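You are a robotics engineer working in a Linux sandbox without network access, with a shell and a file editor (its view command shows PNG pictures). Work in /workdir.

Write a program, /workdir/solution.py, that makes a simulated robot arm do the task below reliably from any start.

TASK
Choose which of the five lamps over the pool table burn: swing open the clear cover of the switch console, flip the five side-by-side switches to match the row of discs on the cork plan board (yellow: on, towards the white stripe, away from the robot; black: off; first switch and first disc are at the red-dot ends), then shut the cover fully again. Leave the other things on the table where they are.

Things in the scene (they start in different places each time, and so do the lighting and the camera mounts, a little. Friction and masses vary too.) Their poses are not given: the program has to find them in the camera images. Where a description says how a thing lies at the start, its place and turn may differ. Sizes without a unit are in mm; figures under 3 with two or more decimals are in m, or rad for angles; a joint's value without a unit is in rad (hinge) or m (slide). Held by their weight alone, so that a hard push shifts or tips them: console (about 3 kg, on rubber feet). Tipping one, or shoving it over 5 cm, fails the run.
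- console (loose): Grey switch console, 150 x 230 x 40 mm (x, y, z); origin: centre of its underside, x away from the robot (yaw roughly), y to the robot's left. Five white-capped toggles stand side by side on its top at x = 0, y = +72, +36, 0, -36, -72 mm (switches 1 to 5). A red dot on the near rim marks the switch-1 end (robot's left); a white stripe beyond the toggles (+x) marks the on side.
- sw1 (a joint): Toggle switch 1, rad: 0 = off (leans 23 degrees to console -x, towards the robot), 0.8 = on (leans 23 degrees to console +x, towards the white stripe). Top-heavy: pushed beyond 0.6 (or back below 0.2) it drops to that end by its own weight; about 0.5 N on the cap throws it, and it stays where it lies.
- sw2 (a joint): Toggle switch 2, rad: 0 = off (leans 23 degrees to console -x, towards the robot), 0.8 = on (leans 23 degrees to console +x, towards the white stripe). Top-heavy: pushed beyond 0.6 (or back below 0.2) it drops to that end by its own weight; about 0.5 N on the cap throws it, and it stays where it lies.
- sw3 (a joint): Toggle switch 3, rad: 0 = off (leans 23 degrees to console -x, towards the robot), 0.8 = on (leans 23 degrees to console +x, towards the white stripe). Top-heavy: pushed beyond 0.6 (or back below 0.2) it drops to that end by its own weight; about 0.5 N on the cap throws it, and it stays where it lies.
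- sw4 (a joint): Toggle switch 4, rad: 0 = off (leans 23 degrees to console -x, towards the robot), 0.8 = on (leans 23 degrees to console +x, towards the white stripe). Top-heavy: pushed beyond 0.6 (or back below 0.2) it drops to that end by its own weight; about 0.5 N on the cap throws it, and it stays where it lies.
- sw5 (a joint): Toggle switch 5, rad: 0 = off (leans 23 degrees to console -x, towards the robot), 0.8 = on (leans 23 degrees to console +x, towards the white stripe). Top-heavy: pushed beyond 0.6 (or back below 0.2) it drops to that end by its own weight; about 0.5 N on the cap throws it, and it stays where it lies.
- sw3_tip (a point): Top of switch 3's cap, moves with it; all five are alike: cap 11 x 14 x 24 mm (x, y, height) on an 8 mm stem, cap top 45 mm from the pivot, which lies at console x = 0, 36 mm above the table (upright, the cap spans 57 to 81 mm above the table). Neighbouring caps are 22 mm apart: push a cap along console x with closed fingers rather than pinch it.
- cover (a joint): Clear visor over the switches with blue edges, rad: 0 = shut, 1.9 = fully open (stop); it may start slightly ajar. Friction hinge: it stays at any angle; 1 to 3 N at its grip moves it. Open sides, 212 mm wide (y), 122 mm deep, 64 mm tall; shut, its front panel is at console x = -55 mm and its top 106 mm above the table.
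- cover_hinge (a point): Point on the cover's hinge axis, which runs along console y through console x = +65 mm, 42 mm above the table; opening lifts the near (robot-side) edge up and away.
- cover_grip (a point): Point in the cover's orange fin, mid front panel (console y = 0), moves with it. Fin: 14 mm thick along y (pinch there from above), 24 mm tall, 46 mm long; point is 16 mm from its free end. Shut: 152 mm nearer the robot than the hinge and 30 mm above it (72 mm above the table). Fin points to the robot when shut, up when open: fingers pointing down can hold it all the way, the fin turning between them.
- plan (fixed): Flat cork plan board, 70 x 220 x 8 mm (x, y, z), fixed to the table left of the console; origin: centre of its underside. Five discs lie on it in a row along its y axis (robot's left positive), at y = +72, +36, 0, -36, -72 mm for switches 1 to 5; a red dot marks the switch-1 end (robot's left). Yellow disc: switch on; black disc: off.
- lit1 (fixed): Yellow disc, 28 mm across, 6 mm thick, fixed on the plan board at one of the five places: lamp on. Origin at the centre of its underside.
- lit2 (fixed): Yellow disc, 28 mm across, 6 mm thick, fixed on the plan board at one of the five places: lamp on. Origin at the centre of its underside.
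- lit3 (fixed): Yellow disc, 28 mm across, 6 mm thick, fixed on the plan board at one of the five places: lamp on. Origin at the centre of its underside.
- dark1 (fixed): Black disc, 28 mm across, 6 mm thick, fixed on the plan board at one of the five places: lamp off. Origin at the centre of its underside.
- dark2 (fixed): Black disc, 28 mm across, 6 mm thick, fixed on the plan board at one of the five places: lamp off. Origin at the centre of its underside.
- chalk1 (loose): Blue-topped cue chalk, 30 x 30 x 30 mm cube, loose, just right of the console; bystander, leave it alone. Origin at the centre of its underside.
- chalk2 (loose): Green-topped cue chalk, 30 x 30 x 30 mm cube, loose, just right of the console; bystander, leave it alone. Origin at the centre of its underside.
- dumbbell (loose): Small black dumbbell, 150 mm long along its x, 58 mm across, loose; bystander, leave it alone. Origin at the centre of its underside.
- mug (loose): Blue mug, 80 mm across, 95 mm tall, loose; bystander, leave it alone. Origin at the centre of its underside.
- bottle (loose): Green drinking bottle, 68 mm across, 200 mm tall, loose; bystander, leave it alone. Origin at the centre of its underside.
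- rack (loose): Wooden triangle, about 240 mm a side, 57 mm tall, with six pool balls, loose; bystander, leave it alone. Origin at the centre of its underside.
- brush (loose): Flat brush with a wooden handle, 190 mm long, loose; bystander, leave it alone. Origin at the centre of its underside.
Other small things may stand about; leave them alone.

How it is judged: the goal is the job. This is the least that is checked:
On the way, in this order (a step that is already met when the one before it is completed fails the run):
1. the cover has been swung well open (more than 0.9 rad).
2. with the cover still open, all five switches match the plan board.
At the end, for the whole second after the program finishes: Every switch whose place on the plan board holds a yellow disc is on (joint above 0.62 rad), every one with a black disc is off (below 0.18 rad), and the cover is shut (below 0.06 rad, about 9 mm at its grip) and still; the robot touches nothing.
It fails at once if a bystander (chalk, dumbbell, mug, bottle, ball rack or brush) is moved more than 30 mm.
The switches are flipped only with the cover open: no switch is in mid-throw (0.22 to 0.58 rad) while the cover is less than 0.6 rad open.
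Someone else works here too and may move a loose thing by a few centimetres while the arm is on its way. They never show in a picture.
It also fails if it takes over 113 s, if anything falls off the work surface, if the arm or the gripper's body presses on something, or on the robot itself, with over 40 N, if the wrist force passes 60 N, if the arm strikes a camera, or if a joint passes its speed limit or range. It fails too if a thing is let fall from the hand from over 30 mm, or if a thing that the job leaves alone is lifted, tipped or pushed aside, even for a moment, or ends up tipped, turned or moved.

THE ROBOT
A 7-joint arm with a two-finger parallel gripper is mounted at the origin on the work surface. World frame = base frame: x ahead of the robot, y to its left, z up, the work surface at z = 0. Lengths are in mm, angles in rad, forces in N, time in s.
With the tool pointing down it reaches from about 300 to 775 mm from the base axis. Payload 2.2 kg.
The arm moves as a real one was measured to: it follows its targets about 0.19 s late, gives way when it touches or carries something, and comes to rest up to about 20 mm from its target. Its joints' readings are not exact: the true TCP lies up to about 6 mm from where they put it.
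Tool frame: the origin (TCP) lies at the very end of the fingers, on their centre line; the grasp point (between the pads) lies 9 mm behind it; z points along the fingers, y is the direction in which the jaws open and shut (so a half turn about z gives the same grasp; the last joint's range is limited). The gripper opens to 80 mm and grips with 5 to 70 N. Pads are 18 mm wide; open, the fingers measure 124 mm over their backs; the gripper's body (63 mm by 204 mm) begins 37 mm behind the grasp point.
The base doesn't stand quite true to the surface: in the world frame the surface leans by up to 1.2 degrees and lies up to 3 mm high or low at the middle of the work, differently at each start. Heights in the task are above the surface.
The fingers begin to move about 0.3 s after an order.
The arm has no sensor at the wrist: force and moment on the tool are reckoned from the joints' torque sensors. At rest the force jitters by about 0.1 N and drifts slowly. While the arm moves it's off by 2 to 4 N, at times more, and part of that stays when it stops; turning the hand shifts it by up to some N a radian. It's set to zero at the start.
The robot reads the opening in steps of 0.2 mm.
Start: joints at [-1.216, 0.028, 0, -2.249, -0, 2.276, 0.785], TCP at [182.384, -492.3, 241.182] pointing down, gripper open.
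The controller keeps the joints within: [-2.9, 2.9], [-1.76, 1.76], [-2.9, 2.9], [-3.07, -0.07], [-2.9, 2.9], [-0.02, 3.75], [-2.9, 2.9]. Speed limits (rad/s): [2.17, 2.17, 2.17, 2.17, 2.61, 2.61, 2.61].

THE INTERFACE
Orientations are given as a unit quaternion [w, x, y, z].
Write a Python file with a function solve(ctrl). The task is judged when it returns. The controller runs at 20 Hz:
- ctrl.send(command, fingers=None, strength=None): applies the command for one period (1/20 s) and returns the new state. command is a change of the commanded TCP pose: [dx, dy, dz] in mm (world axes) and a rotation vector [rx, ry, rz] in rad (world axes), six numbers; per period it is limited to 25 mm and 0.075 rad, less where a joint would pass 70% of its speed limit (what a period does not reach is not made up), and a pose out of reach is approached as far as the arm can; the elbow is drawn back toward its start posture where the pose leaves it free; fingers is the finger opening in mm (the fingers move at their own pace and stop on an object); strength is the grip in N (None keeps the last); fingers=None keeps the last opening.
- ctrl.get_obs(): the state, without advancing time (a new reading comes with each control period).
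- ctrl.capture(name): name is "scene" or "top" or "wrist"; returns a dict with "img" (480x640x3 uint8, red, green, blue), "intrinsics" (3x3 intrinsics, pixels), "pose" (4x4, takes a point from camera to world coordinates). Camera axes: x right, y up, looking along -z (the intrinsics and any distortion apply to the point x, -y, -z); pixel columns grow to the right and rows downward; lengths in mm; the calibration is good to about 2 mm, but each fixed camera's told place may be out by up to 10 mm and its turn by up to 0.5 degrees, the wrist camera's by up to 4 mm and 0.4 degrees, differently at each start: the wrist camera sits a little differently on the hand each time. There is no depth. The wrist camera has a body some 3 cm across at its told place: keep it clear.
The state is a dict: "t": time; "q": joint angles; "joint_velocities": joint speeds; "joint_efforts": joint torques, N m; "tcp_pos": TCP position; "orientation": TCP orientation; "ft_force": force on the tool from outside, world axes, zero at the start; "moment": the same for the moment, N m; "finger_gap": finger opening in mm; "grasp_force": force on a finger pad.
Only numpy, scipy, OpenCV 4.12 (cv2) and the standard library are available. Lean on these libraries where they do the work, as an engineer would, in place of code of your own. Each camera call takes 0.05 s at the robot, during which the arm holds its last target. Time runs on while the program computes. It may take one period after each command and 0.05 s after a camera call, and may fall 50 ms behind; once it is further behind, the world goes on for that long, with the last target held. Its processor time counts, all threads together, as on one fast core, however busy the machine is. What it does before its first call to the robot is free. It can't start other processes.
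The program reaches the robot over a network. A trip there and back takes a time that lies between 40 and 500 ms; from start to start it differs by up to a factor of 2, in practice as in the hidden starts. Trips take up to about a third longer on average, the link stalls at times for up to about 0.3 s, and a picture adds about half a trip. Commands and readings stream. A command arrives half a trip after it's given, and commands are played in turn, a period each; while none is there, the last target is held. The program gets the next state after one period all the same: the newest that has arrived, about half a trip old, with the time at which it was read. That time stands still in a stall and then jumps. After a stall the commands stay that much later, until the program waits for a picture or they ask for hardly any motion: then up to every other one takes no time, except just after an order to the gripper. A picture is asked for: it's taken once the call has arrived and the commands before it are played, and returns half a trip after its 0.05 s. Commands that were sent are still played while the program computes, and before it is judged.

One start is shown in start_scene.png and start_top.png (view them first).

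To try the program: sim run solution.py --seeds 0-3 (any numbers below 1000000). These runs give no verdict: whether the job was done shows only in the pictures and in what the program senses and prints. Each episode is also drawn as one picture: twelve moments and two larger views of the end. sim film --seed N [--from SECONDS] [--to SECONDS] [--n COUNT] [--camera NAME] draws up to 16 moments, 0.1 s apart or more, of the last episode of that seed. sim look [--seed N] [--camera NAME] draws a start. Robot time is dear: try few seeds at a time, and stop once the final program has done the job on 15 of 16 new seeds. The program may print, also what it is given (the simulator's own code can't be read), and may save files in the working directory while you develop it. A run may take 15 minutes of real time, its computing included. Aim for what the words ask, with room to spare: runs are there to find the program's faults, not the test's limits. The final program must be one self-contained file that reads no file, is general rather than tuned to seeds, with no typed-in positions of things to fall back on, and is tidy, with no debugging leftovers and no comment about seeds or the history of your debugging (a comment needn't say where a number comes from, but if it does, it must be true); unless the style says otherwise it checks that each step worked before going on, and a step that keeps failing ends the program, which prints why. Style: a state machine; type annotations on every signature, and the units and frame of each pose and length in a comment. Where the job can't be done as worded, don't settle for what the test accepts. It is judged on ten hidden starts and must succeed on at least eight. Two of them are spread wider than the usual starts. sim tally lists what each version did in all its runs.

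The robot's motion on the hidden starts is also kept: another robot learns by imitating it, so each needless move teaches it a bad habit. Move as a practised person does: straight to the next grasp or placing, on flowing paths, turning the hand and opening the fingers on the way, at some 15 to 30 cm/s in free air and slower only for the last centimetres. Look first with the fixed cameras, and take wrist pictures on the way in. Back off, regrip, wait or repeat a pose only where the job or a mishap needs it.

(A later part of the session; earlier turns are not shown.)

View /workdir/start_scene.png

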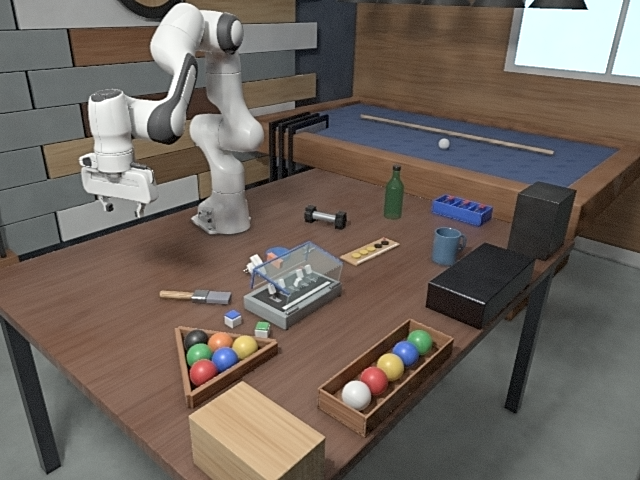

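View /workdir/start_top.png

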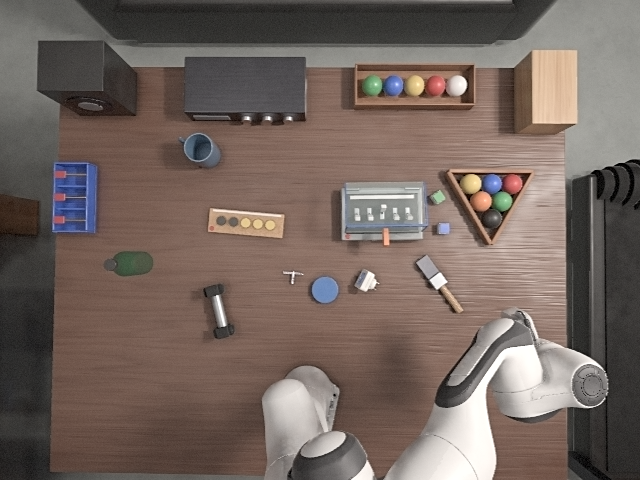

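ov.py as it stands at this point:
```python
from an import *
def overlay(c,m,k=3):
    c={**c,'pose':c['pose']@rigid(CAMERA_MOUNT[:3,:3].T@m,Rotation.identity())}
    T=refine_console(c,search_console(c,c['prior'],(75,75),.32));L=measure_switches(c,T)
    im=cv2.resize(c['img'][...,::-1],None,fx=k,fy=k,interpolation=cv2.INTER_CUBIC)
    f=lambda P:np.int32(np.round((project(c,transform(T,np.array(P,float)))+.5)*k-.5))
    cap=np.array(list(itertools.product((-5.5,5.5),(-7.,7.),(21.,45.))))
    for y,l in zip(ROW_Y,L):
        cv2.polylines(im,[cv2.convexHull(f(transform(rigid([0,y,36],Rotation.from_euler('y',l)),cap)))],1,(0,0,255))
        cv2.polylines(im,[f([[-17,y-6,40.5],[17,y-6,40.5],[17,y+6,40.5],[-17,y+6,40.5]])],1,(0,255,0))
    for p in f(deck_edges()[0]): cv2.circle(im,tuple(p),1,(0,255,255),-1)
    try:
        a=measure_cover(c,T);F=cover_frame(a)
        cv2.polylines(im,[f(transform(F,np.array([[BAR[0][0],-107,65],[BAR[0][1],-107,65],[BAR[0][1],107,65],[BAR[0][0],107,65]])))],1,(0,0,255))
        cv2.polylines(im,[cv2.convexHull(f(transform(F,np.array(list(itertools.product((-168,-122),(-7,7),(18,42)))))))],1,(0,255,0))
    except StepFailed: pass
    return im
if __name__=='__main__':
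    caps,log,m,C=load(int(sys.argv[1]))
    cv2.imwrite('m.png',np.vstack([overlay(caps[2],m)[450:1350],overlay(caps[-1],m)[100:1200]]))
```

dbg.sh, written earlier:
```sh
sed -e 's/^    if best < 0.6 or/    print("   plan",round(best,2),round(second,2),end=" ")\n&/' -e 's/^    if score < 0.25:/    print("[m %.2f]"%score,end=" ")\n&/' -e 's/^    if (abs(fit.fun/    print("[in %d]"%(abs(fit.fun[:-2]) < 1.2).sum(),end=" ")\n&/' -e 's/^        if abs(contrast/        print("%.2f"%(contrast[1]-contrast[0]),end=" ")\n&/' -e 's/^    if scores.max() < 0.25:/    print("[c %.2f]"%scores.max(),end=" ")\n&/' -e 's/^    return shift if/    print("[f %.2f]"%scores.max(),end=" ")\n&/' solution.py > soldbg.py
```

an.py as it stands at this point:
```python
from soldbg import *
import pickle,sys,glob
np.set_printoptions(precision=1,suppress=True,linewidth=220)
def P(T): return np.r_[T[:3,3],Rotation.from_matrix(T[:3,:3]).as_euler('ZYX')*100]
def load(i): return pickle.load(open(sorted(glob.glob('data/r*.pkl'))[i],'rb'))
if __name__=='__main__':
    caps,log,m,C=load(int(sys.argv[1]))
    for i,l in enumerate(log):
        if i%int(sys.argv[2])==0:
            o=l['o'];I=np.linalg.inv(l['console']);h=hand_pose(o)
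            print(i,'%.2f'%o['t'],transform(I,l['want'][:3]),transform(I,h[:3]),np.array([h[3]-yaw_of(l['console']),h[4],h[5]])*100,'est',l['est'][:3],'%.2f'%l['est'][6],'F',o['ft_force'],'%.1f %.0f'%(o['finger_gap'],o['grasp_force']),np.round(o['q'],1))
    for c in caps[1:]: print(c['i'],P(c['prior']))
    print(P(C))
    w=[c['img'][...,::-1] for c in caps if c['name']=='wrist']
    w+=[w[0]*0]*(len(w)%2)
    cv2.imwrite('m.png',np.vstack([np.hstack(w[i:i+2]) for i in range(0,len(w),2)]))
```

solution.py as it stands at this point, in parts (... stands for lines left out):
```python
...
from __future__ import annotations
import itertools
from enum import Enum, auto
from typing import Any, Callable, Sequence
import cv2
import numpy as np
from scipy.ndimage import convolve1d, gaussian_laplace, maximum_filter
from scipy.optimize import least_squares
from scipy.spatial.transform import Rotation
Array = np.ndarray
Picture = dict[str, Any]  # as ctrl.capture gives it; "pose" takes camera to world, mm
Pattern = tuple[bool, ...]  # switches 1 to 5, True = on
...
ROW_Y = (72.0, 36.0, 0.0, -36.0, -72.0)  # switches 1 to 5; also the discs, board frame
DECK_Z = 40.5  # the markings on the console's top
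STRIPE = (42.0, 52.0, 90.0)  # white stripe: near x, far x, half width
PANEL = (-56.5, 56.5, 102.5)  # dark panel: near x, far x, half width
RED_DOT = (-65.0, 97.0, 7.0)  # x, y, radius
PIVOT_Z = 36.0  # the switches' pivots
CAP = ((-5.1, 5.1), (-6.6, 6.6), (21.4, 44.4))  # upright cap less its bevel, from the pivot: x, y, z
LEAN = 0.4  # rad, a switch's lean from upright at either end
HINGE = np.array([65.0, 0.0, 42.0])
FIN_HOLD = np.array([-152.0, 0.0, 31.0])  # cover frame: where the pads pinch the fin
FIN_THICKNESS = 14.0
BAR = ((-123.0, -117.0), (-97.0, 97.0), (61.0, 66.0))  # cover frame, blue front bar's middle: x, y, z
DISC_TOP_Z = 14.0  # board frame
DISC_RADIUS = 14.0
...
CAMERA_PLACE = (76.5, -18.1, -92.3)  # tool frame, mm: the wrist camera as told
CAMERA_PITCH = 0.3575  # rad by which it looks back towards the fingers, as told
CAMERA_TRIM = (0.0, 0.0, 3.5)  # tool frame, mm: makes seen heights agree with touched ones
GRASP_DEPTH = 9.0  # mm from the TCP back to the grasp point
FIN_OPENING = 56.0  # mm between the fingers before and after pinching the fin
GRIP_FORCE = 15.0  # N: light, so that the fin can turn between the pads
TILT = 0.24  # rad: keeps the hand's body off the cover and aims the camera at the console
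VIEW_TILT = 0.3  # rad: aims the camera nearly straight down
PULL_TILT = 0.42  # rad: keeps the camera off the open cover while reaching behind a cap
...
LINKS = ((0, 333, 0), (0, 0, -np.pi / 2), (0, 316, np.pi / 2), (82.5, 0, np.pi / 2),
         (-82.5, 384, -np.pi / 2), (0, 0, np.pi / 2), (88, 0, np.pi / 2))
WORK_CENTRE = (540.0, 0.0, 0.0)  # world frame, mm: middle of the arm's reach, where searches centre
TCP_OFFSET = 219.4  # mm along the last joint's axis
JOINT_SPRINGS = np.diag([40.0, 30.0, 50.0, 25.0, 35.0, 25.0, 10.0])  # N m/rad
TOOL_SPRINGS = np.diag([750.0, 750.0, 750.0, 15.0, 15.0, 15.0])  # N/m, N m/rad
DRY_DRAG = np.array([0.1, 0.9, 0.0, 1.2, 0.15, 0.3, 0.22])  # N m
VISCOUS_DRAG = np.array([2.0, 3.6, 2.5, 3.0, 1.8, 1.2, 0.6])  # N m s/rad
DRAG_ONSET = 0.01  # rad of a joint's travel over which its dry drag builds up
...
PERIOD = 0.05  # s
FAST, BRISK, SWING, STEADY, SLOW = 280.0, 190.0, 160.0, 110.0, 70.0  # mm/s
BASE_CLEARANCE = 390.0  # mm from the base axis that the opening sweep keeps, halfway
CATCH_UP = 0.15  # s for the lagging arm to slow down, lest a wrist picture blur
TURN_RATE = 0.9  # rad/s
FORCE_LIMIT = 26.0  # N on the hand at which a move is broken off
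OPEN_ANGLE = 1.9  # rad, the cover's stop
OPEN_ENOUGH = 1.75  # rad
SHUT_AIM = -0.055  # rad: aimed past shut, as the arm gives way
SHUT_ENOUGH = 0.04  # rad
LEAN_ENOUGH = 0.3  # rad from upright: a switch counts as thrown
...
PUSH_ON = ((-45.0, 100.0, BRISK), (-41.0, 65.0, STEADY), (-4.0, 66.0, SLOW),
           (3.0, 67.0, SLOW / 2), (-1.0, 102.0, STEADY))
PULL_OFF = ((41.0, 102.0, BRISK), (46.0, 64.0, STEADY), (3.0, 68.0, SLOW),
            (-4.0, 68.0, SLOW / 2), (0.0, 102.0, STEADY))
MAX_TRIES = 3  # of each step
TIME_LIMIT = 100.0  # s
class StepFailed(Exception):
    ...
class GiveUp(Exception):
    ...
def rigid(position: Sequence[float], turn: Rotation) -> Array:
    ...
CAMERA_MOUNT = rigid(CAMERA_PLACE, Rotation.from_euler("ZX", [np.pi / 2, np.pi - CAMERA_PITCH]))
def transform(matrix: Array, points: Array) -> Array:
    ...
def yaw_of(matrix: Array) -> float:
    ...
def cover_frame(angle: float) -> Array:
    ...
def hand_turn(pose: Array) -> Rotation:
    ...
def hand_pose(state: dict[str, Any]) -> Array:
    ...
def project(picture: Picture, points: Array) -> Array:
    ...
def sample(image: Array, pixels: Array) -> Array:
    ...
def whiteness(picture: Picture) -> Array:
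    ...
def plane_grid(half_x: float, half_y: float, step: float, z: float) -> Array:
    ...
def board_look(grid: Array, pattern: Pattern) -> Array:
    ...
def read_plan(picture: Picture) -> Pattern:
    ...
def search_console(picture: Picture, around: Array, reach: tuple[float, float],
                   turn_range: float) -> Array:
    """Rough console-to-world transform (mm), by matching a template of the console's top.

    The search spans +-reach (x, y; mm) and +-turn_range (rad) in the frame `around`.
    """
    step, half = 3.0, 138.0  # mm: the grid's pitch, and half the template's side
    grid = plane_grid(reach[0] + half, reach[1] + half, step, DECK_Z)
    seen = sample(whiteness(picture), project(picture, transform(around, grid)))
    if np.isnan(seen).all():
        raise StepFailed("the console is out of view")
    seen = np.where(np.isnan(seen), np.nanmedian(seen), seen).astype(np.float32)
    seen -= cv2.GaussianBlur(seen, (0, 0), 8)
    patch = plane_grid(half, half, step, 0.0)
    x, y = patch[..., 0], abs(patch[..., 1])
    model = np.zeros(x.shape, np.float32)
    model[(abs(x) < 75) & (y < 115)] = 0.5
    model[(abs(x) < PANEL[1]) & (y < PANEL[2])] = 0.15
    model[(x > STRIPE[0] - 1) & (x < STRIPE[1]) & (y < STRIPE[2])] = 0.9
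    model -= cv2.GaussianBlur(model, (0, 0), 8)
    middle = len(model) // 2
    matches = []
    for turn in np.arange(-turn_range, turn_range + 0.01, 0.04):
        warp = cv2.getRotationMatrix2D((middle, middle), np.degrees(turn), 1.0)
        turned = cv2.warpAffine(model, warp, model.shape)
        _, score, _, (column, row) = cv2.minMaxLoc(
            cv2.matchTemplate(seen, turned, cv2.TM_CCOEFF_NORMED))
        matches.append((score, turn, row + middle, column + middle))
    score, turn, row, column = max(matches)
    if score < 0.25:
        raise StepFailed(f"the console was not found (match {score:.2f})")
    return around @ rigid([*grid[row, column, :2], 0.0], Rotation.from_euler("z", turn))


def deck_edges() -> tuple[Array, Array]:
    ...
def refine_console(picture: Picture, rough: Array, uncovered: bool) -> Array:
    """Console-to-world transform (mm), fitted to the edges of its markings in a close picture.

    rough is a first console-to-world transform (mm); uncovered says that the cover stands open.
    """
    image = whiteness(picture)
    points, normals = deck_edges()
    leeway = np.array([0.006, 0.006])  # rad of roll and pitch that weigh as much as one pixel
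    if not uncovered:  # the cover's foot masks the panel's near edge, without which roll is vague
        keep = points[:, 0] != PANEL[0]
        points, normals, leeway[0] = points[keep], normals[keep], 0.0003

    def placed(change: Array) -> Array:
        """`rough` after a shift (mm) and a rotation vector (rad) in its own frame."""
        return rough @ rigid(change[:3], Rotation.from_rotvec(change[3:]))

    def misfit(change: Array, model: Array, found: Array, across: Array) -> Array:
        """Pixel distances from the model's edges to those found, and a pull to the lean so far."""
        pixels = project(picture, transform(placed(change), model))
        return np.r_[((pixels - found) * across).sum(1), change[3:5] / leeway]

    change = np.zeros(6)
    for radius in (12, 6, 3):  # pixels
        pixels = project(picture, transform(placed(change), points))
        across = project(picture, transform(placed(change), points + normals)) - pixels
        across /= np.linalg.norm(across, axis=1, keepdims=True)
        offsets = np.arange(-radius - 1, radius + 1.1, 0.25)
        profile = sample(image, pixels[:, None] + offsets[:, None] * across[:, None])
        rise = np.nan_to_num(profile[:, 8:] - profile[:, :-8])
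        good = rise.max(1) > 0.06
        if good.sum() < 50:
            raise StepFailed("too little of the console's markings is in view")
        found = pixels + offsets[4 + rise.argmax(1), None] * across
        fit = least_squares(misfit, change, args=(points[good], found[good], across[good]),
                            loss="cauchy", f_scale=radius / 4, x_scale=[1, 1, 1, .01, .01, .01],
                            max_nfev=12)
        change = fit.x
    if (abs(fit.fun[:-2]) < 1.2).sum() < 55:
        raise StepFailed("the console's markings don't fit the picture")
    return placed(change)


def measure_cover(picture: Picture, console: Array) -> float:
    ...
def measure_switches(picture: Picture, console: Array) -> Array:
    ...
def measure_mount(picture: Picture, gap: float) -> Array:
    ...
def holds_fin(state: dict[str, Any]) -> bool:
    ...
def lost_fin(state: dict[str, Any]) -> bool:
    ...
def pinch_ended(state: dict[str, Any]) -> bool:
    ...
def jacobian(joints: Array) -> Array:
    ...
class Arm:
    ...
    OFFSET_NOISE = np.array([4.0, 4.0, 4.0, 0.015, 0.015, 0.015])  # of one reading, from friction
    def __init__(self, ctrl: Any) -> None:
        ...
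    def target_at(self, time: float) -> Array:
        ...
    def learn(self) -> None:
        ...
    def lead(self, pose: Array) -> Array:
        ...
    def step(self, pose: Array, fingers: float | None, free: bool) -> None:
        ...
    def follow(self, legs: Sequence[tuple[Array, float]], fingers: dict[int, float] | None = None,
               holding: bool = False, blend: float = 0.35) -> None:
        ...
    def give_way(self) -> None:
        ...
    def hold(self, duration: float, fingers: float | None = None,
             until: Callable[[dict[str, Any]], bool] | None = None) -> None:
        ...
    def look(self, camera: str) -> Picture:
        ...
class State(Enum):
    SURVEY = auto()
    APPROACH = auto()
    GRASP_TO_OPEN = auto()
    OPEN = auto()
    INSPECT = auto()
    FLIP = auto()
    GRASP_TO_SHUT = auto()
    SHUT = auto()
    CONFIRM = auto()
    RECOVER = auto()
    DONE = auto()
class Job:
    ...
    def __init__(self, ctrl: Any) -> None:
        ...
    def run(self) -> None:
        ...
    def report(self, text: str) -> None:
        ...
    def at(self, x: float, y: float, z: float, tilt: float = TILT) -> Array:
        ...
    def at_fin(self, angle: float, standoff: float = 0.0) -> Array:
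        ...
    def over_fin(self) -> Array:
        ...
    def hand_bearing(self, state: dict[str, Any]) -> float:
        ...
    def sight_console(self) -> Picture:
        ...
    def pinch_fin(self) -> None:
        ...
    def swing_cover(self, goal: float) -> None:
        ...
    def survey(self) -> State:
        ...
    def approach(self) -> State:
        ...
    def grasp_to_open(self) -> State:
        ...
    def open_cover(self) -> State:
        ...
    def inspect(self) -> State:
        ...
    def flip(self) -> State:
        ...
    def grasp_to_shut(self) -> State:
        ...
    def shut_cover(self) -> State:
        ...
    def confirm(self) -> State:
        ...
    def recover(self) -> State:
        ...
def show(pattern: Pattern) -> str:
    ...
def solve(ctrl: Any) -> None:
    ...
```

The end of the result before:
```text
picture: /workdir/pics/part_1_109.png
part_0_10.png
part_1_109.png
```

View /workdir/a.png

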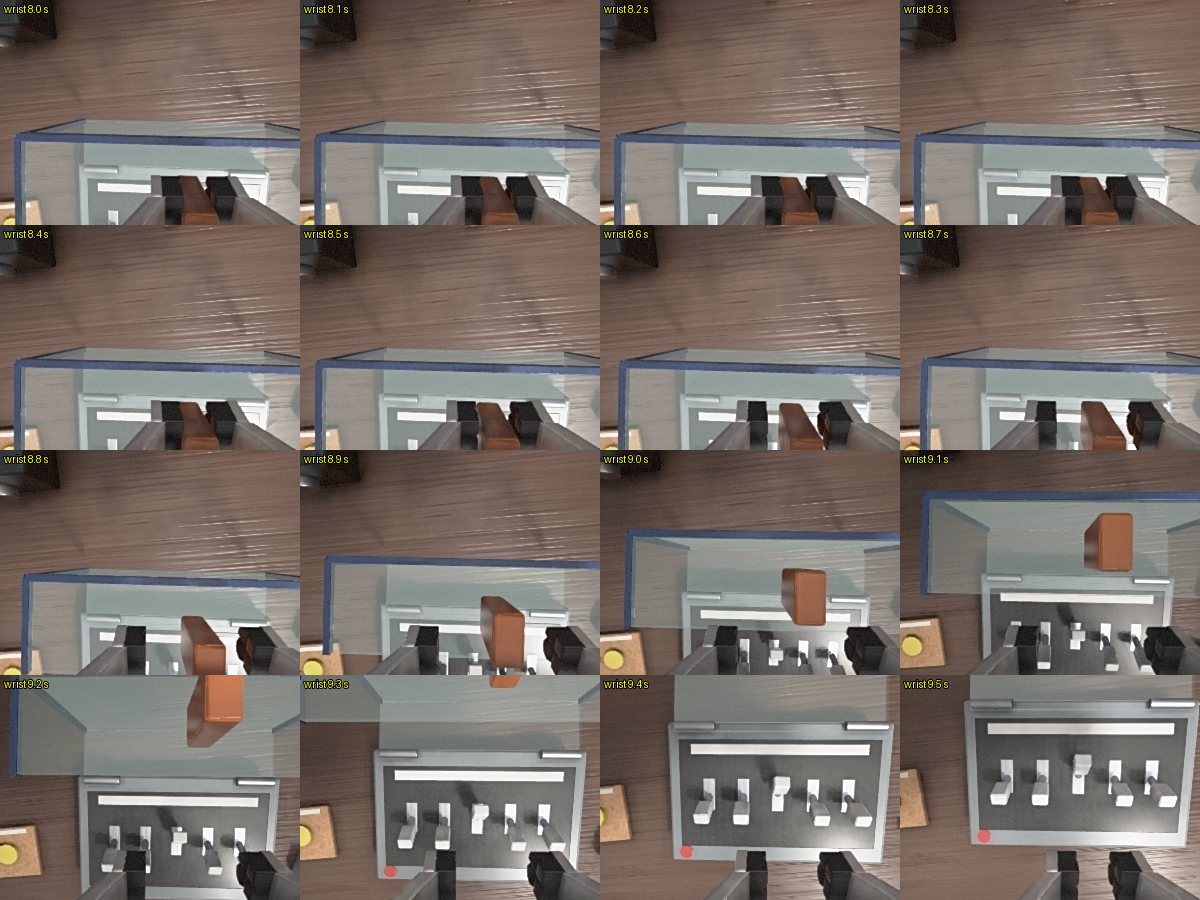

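```bash
cd /workdir; sim film --seed 109 --from 9.0 --to 20.25 --n 16 --camera scene;  sim film --seed 109 --from 9.5 --to 20.75 --n 16 --camera wrist; ls pics | grep part
```

View /workdir/pics/part_2_109.png

View /workdir/pics/part_3_109.png

```text
picture: /workdir/pics/part_2_109.png
picture: /workdir/pics/part_3_109.png
part_0_10.png
part_1_109.png
part_2_109.png
part_3_109.png
```

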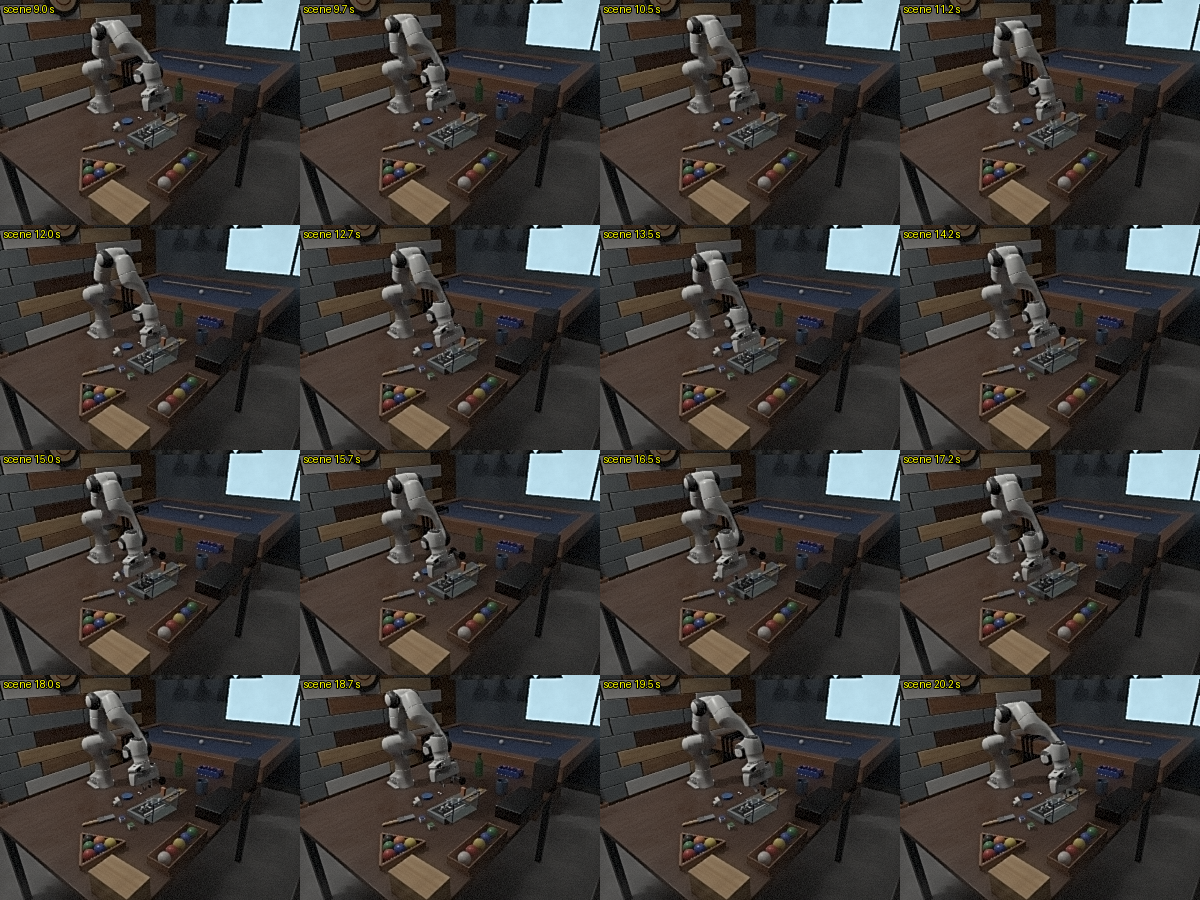

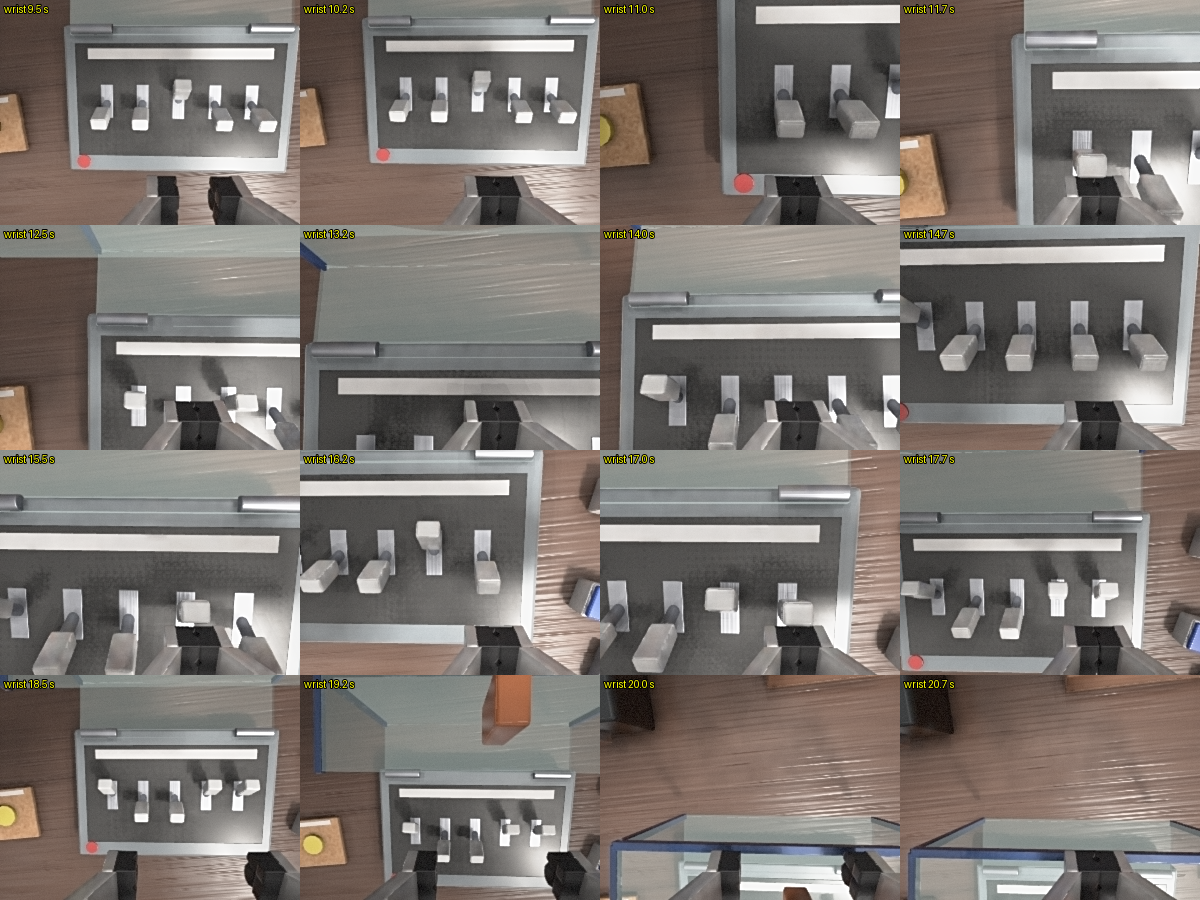

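```bash
cd /workdir; sim film --seed 109 --from 2.9 --to 7.4 --n 16 --camera wrist; sim film --seed 109 --from 0 --to 9 --n 16 --camera top
```

View /workdir/pics/part_4_109.png

View /workdir/pics/part_5_109.png

```text
picture: /workdir/pics/part_4_109.png
picture: /workdir/pics/part_5_109.png
```

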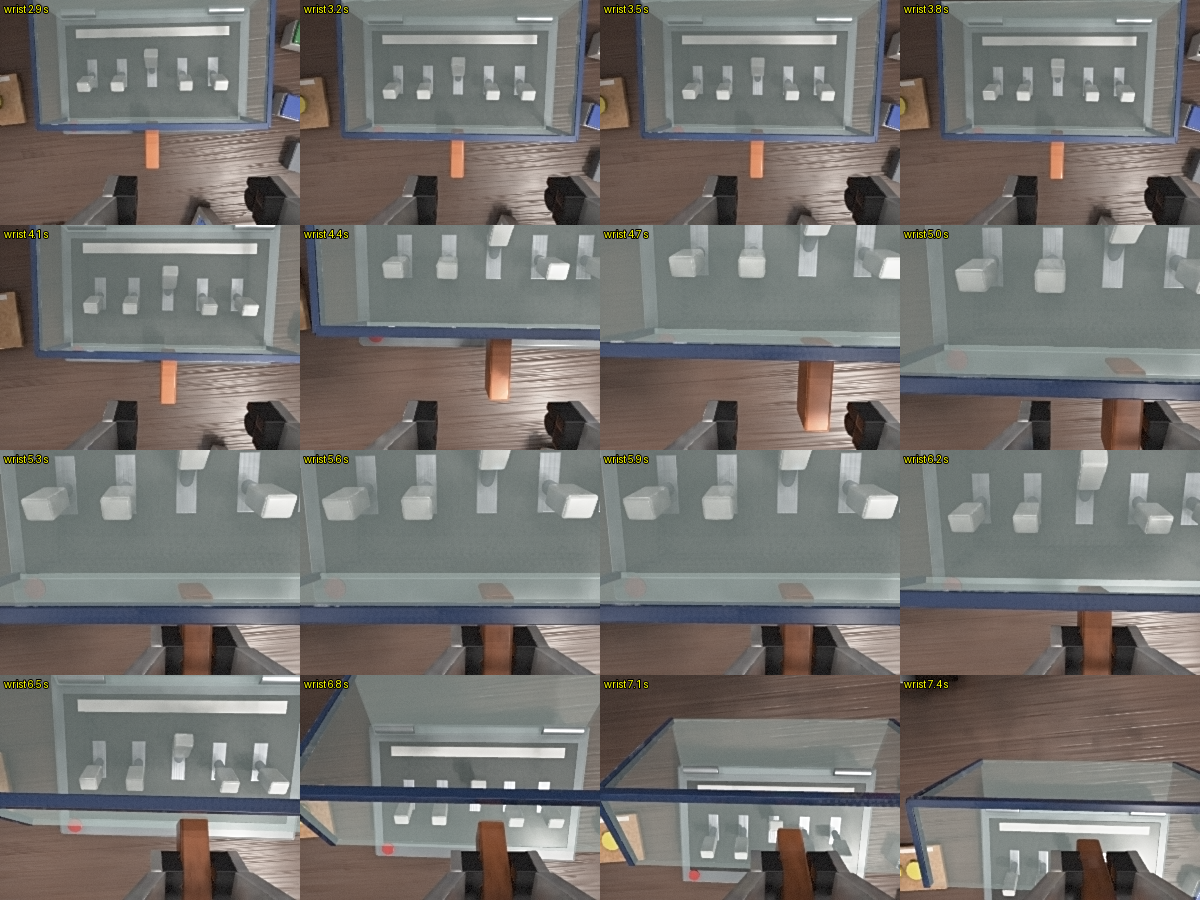

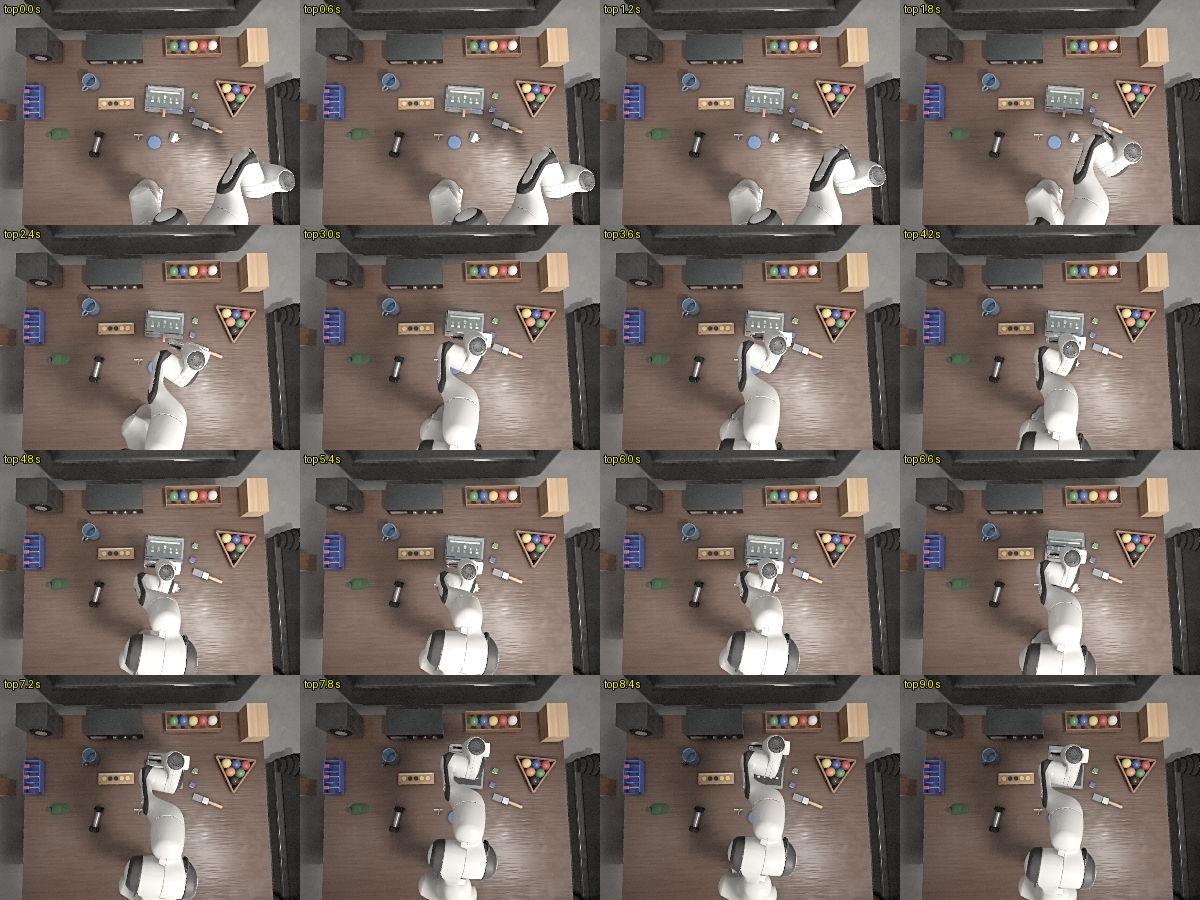

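```bash
cd /workdir; (cat solution.py; echo "Job.grasp_to_open=lambda s: State.DONE"; cat wrap.py) > devA.py; sim run devA.py --seeds 109; sh dbg.sh; sed -i 's/\.T@m,/.T@(m+CAMERA_TRIM),/; s/(75,75),.32));L=.*/(75,75),.32),False);print(P(T));L=[-.4,-.4,.4,-.4,-.4]/' ov.py; python3 - <<'E'
from ov import *
caps,log,m,C=load(-1);print(P(caps[1]['prior']),P(search_console(caps[1],caps[1]['prior'],(75,75),.32)))
cv2.imwrite('m.png',overlay(caps[1],m)[:1200])
E
```

View /workdir/m.png

```text
seed 109: ran (4.78 s, 0.17 s of it while the program computed)
  peaks (forces smoothed over 0.04 s; joint_speed as a share of its limit): {'wrist_N': 1.18, 'joint_speed': 0.24}
  printed:
      0.3 s  plan on off off on on
      3.3 s  cover found 0.22 rad open
      3.3 s  done: the switches match the plan and the cover is shut
    mount [-1.8 -3.4  0.2] delay 0.38362634101939247
    data/r1799224823310878079.pkl
seed 109 drawn, picture: /workdir/pics/film_38_109.png
1 run
[m 0.37] [ 546. -129.    0.   -8.    0.    0.] [557.8 -93.8   0.   -8.    0.    0. ]
[m 0.38] [in 72] [561.4 -97.1  -1.3  -8.1 -20.9   0. ]
[c 0.36]
```

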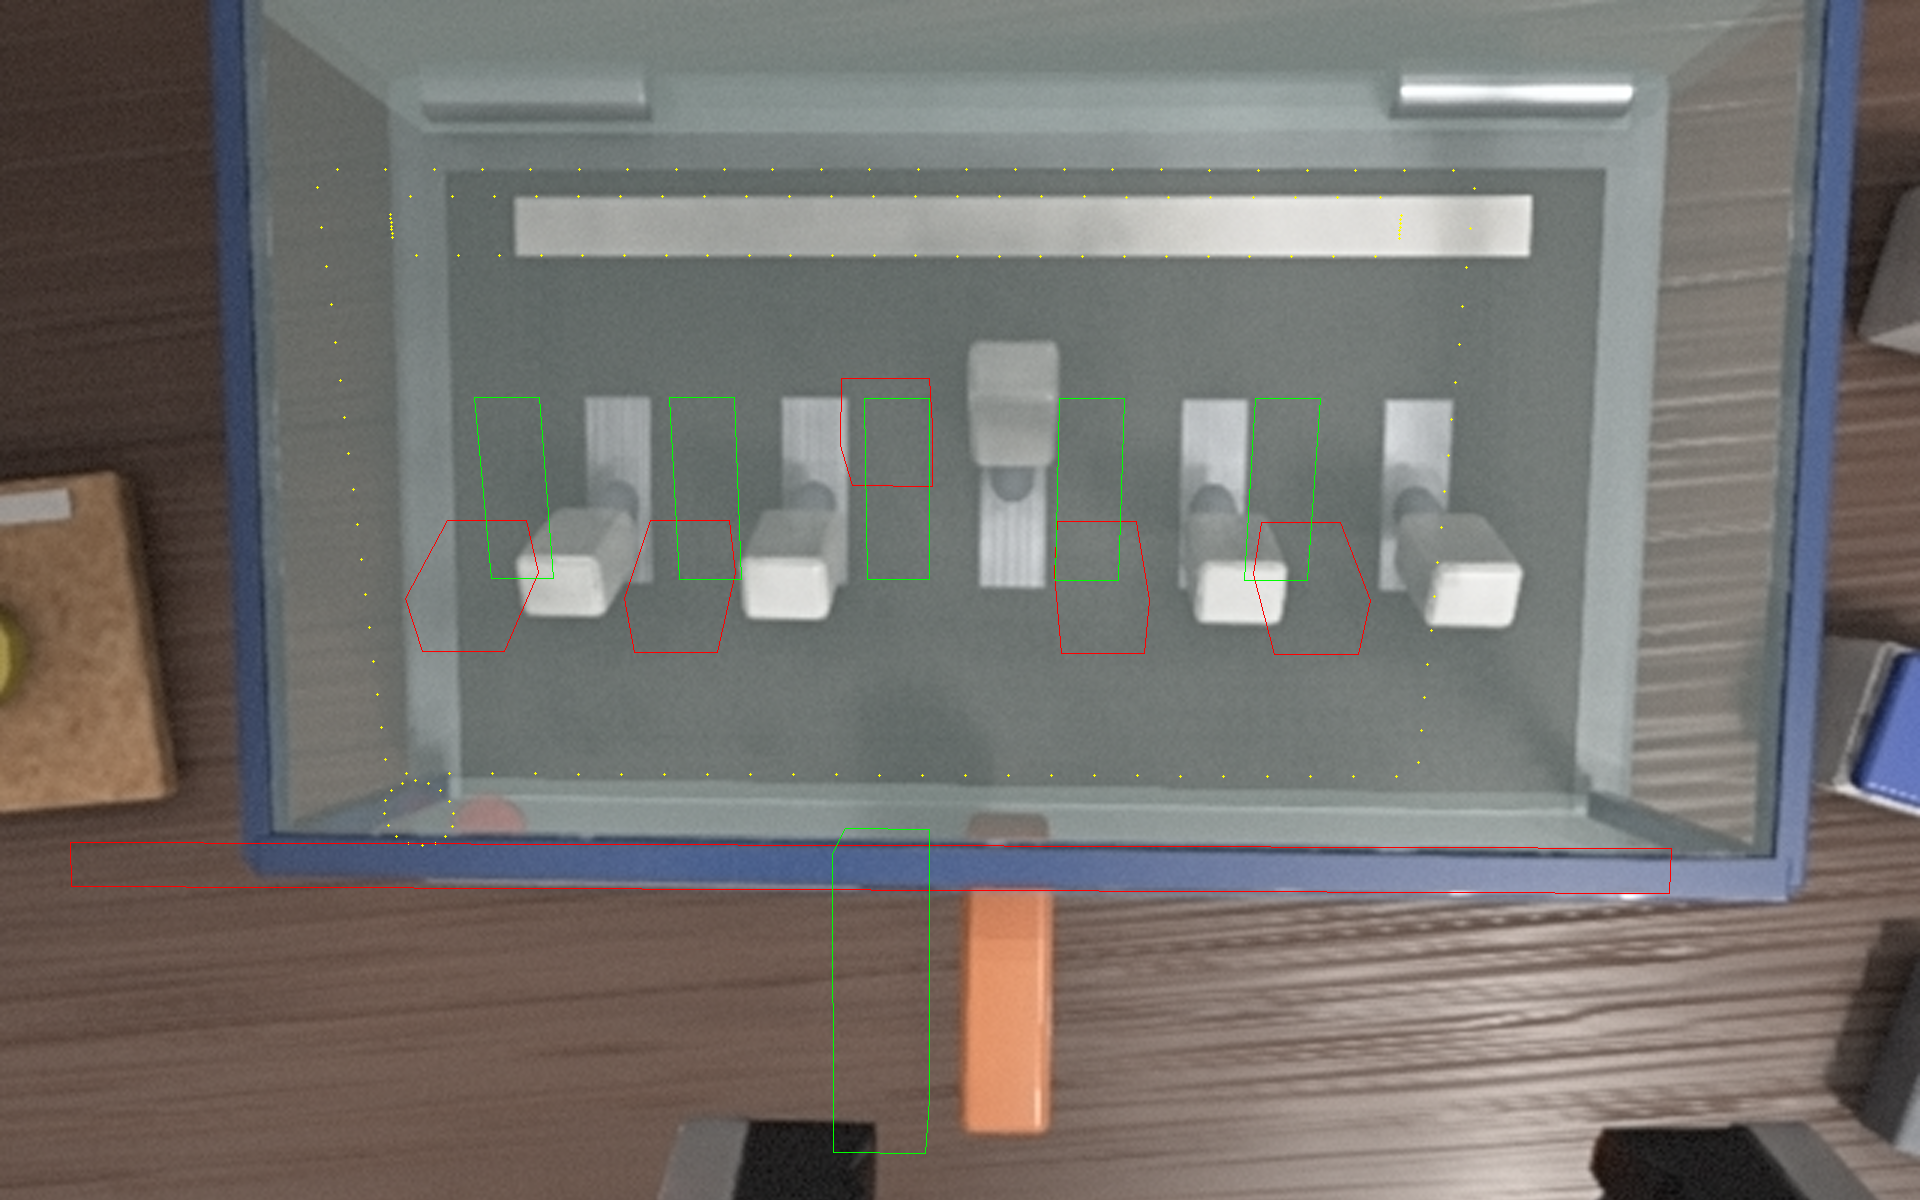

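```bash
cd /workdir; cp solution.py old.py; python3 - <<'E'
s=open('solution.py').read()
def rep(a,b):
    global s
    assert a in s,a
    s=s.replace(a,b)
rep("RED_DOT = ","SLOT = (17.0, 6.0)  # bright plate under each switch: half length, half width\nRED_DOT = ")
a=s.index("    step, half = 3.0, 138.0");b=s.index("    score, turn, row, column = max")
s=s[:a]+'''    step, half = 3.0, 138.0  # mm: the grid's pitch, and half the template's side
    grid = plane_grid(reach[0] + half, reach[1] + half, step, DECK_Z)
    seen = sample(whiteness(picture), project(picture, transform(around, grid)))
    if np.isnan(seen).all():
        raise StepFailed("the console is out of view")
    seen = np.where(np.isnan(seen), np.nanmedian(seen), seen).astype(np.float32)
    seen -= cv2.GaussianBlur(seen, (0, 0), 6)
    patch = plane_grid(half, half, step, 0.0)
    x, y = patch[..., 0], abs(patch[..., 1])
    deck = ((abs(x) < 75) & (y < 115)).astype(np.float32)
    model = 0.5 * deck
    model[(abs(x) < PANEL[1]) & (y < PANEL[2])] = 0.15
    model[(x > STRIPE[0] - 1) & (x < STRIPE[1]) & (y < STRIPE[2])] = 0.9
    for slot_y in ROW_Y:
        model[(abs(x) < SLOT[0]) & (abs(y - slot_y) <= SLOT[1])] = 0.65
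    model -= cv2.GaussianBlur(model, (0, 0), 6)
    middle = len(model) // 2
    matches = []
    for turn in np.arange(-turn_range, turn_range + 0.01, 0.04):
        warp = cv2.getRotationMatrix2D((middle, middle), np.degrees(turn), 1.0)
        turned, mask = (cv2.warpAffine(layer, warp, model.shape) for layer in (model, deck))
        energy = cv2.matchTemplate(seen * seen, mask, cv2.TM_CCORR) + 1.0
        match = cv2.matchTemplate(seen, turned * mask, cv2.TM_CCORR) / np.sqrt(energy)
        _, score, _, (column, row) = cv2.minMaxLoc(match / np.linalg.norm(turned * mask))
        matches.append((score, turn, row + middle, column + middle))
'''+s[b:]
rep('''    if (abs(fit.fun[:-2]) < 1.2).sum() < 55:
        raise''','''    fitting = normals[good][abs(fit.fun[:-2]) < 1.2]
    crosswise, lengthwise = (abs(fitting[:, :2]) == 1).sum(0)  # edge points that fix x, and y
    if crosswise < 40 or lengthwise < 22 or np.linalg.norm(placed(change)[2, :2]) > 0.08:
        raise''')
open('solution.py','w').write(s)
E
cat > t7.py <<'E'
import sys,glob,pickle,time,numpy as np,cv2,re,types
from scipy.spatial.transform import Rotation
src=open(sys.argv[1]).read().replace("    if score < 0.25:","    INFO['m']=score\n    if score < 0.25:").replace("    if crosswise < 40","    INFO['n']=(crosswise,lengthwise)\n    if crosswise < 40")
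S=types.ModuleType('S');sys.modules['S']=S;S.INFO={};exec(src,S.__dict__)
np.set_printoptions(precision=1,suppress=True,linewidth=200)
rng=np.random.default_rng(0);bad=0;N=0;M=[];NN=[];dev=[];tt=[];top=[]
for f in sorted(glob.glob('data/r*.pkl')):
    caps,log,m,C=pickle.load(open(f,'rb'))
    if m is None: continue
    if len(caps)==2: C=S.rigid([556,-116,3],Rotation.from_euler('z',-.09))
    t=time.process_time();T=S.search_console(caps[0],S.rigid(S.WORK_CENTRE,Rotation.identity()),(230,420),.72);top.append([*(T-C)[:2,3],100*(S.yaw_of(T)-S.yaw_of(C)),100*S.INFO['m'],100*(time.process_time()-t)])
    for k,c in enumerate(caps[1:]):
        c={**c,'pose':c['pose']@S.rigid(S.CAMERA_MOUNT[:3,:3].T@(m+S.CAMERA_TRIM),Rotation.identity())}
        op=0<k<len(caps)-2 and log[c['i']-1]['cover']>1.7
        for r in range(4):
            pr=S.rigid(C[:3,3]*[1,1,0]+[*rng.uniform(-40,40,2),0],Rotation.from_euler('z',S.yaw_of(C)+rng.uniform(-.2,.2)));N+=1
            try:
                t=time.process_time();R=S.search_console(c,pr,(75,75),.32);T=S.refine_console(c,R,op);tt.append(time.process_time()-t);M.append(S.INFO['m']);NN.append(S.INFO.get('n',(0,0)));dev.append(abs((R-T)[:2,3]).max())
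                if np.linalg.norm((T-C)[:3,3])>7: print('OFF',f,k,(T-C)[:3,3],S.INFO);bad+=1
            except S.StepFailed as e: print('REJ',f,k,e,(R-C)[:3,3],S.INFO)
print(N,bad,'match',np.percentile(M,[0,5,50])*100,'n',np.percentile(NN,[0,5,50],axis=0).T,'rough err',np.percentile(dev,[50,95,100]),np.mean(tt))
print('top',np.min(top,0),np.max(top,0))
E
python3 t7.py old.py | cut -c1-170 | tail -22; echo; python3 t7.py solution.py | cut -c1-200
```

```text
REJ data/r1799224434201453006.pkl 0 too little of the console's markings is in view [-1.   1.5 -2.7] {'m': 0.2872169017791748}
REJ data/r1799224434201453006.pkl 0 too little of the console's markings is in view [-2.3  3.2 -2.7] {'m': 0.2713291049003601}
REJ data/r1799224434201453006.pkl 0 too little of the console's markings is in view [-0.2  3.9 -2.7] {'m': 0.2787507474422455}
REJ data/r1799224434201453006.pkl 0 too little of the console's markings is in view [-1.6  1.8 -2.7] {'m': 0.2913395166397095}
OFF data/r1799224823310878079.pkl 0 [ 2.5 18.2 -0.3] {'m': 0.361786425113678}
OFF data/r1799224823310878079.pkl 0 [ 5.7 18.7 -4.3] {'m': 0.3692621886730194}
OFF data/r1799224823310878079.pkl 0 [ 7.1 18.9 -5.9] {'m': 0.36408865451812744}
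OFF data/r1799224823310878079.pkl 0 [ 7.1 18.7 -5.6] {'m': 0.3741762042045593}
292 4 match [36.2 39.8 52.2] n [[0. 0. 0.]
 [0. 0. 0.]] rough err [1.2 2.4 7.6] 0.03219819178125004
top [-20.7 -13.   -2.9  46.1   4.6] [16.3  9.9  1.  68.5  5.9]

REJ data/r1799224434201453006.pkl 0 too little of the console's markings is in view [-1.   1.5 -2.7] {'m': 0.41962918639183044, 'n': (np.int64(72), np.int64(47))}
REJ data/r1799224434201453006.pkl 0 too little of the console's markings is in view [ 0.6  2.6 -2.7] {'m': 0.41027066111564636, 'n': (np.int64(72), np.int64(47))}
REJ data/r1799224434201453006.pkl 0 too little of the console's markings is in view [ 2.3  0.4 -2.7] {'m': 0.41623786091804504, 'n': (np.int64(72), np.int64(47))}
REJ data/r1799224434201453006.pkl 0 too little of the console's markings is in view [ 1.1  0.6 -2.7] {'m': 0.4208456873893738, 'n': (np.int64(72), np.int64(47))}
REJ data/r1799224434201453006.pkl 2 the console's markings don't fit the picture [-3.6 -1.6 -2.7] {'m': 0.6951523423194885, 'n': (np.int64(27), np.int64(49))}
REJ data/r1799224434201453006.pkl 2 the console's markings don't fit the picture [-3.2  0.2 -2.7] {'m': 0.7008020877838135, 'n': (np.int64(28), np.int64(49))}
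REJ data/r1799224434201453006.pkl 2 the console's markings don't fit the picture [-3.9  0.1 -2.7] {'m': 0.6939557790756226, 'n': (np.int64(29), np.int64(49))}
REJ data/r1799224434201453006.pkl 2 the console's markings don't fit the picture [-4.5 -0.5 -2.7] {'m': 0.6659093499183655, 'n': (np.int64(29), np.int64(49))}
OFF data/r1799224823310878079.pkl 0 [-4.9 -3.   5. ] {'m': 0.5648370981216431, 'n': (np.int64(72), np.int64(48))}
OFF data/r1799224823310878079.pkl 0 [-4.9 -3.   5. ] {'m': 0.5746096968650818, 'n': (np.int64(72), np.int64(48))}
OFF data/r1799224823310878079.pkl 0 [-4.9 -3.   5. ] {'m': 0.5919768214225769, 'n': (np.int64(72), np.int64(47))}
OFF data/r1799224823310878079.pkl 0 [-4.9 -3.   5. ] {'m': 0.6023054122924805, 'n': (np.int64(72), np.int64(47))}
292 4 match [56.1 58.9 65.9] n [[41. 60. 72.]
 [31. 45. 48.]] rough err [1.2 2.4 3.3] 0.04290188592957743
top [-20.7 -13.   -5.2  63.5   6.7] [ 2.7  9.9  1.  82.3  7.9]
```

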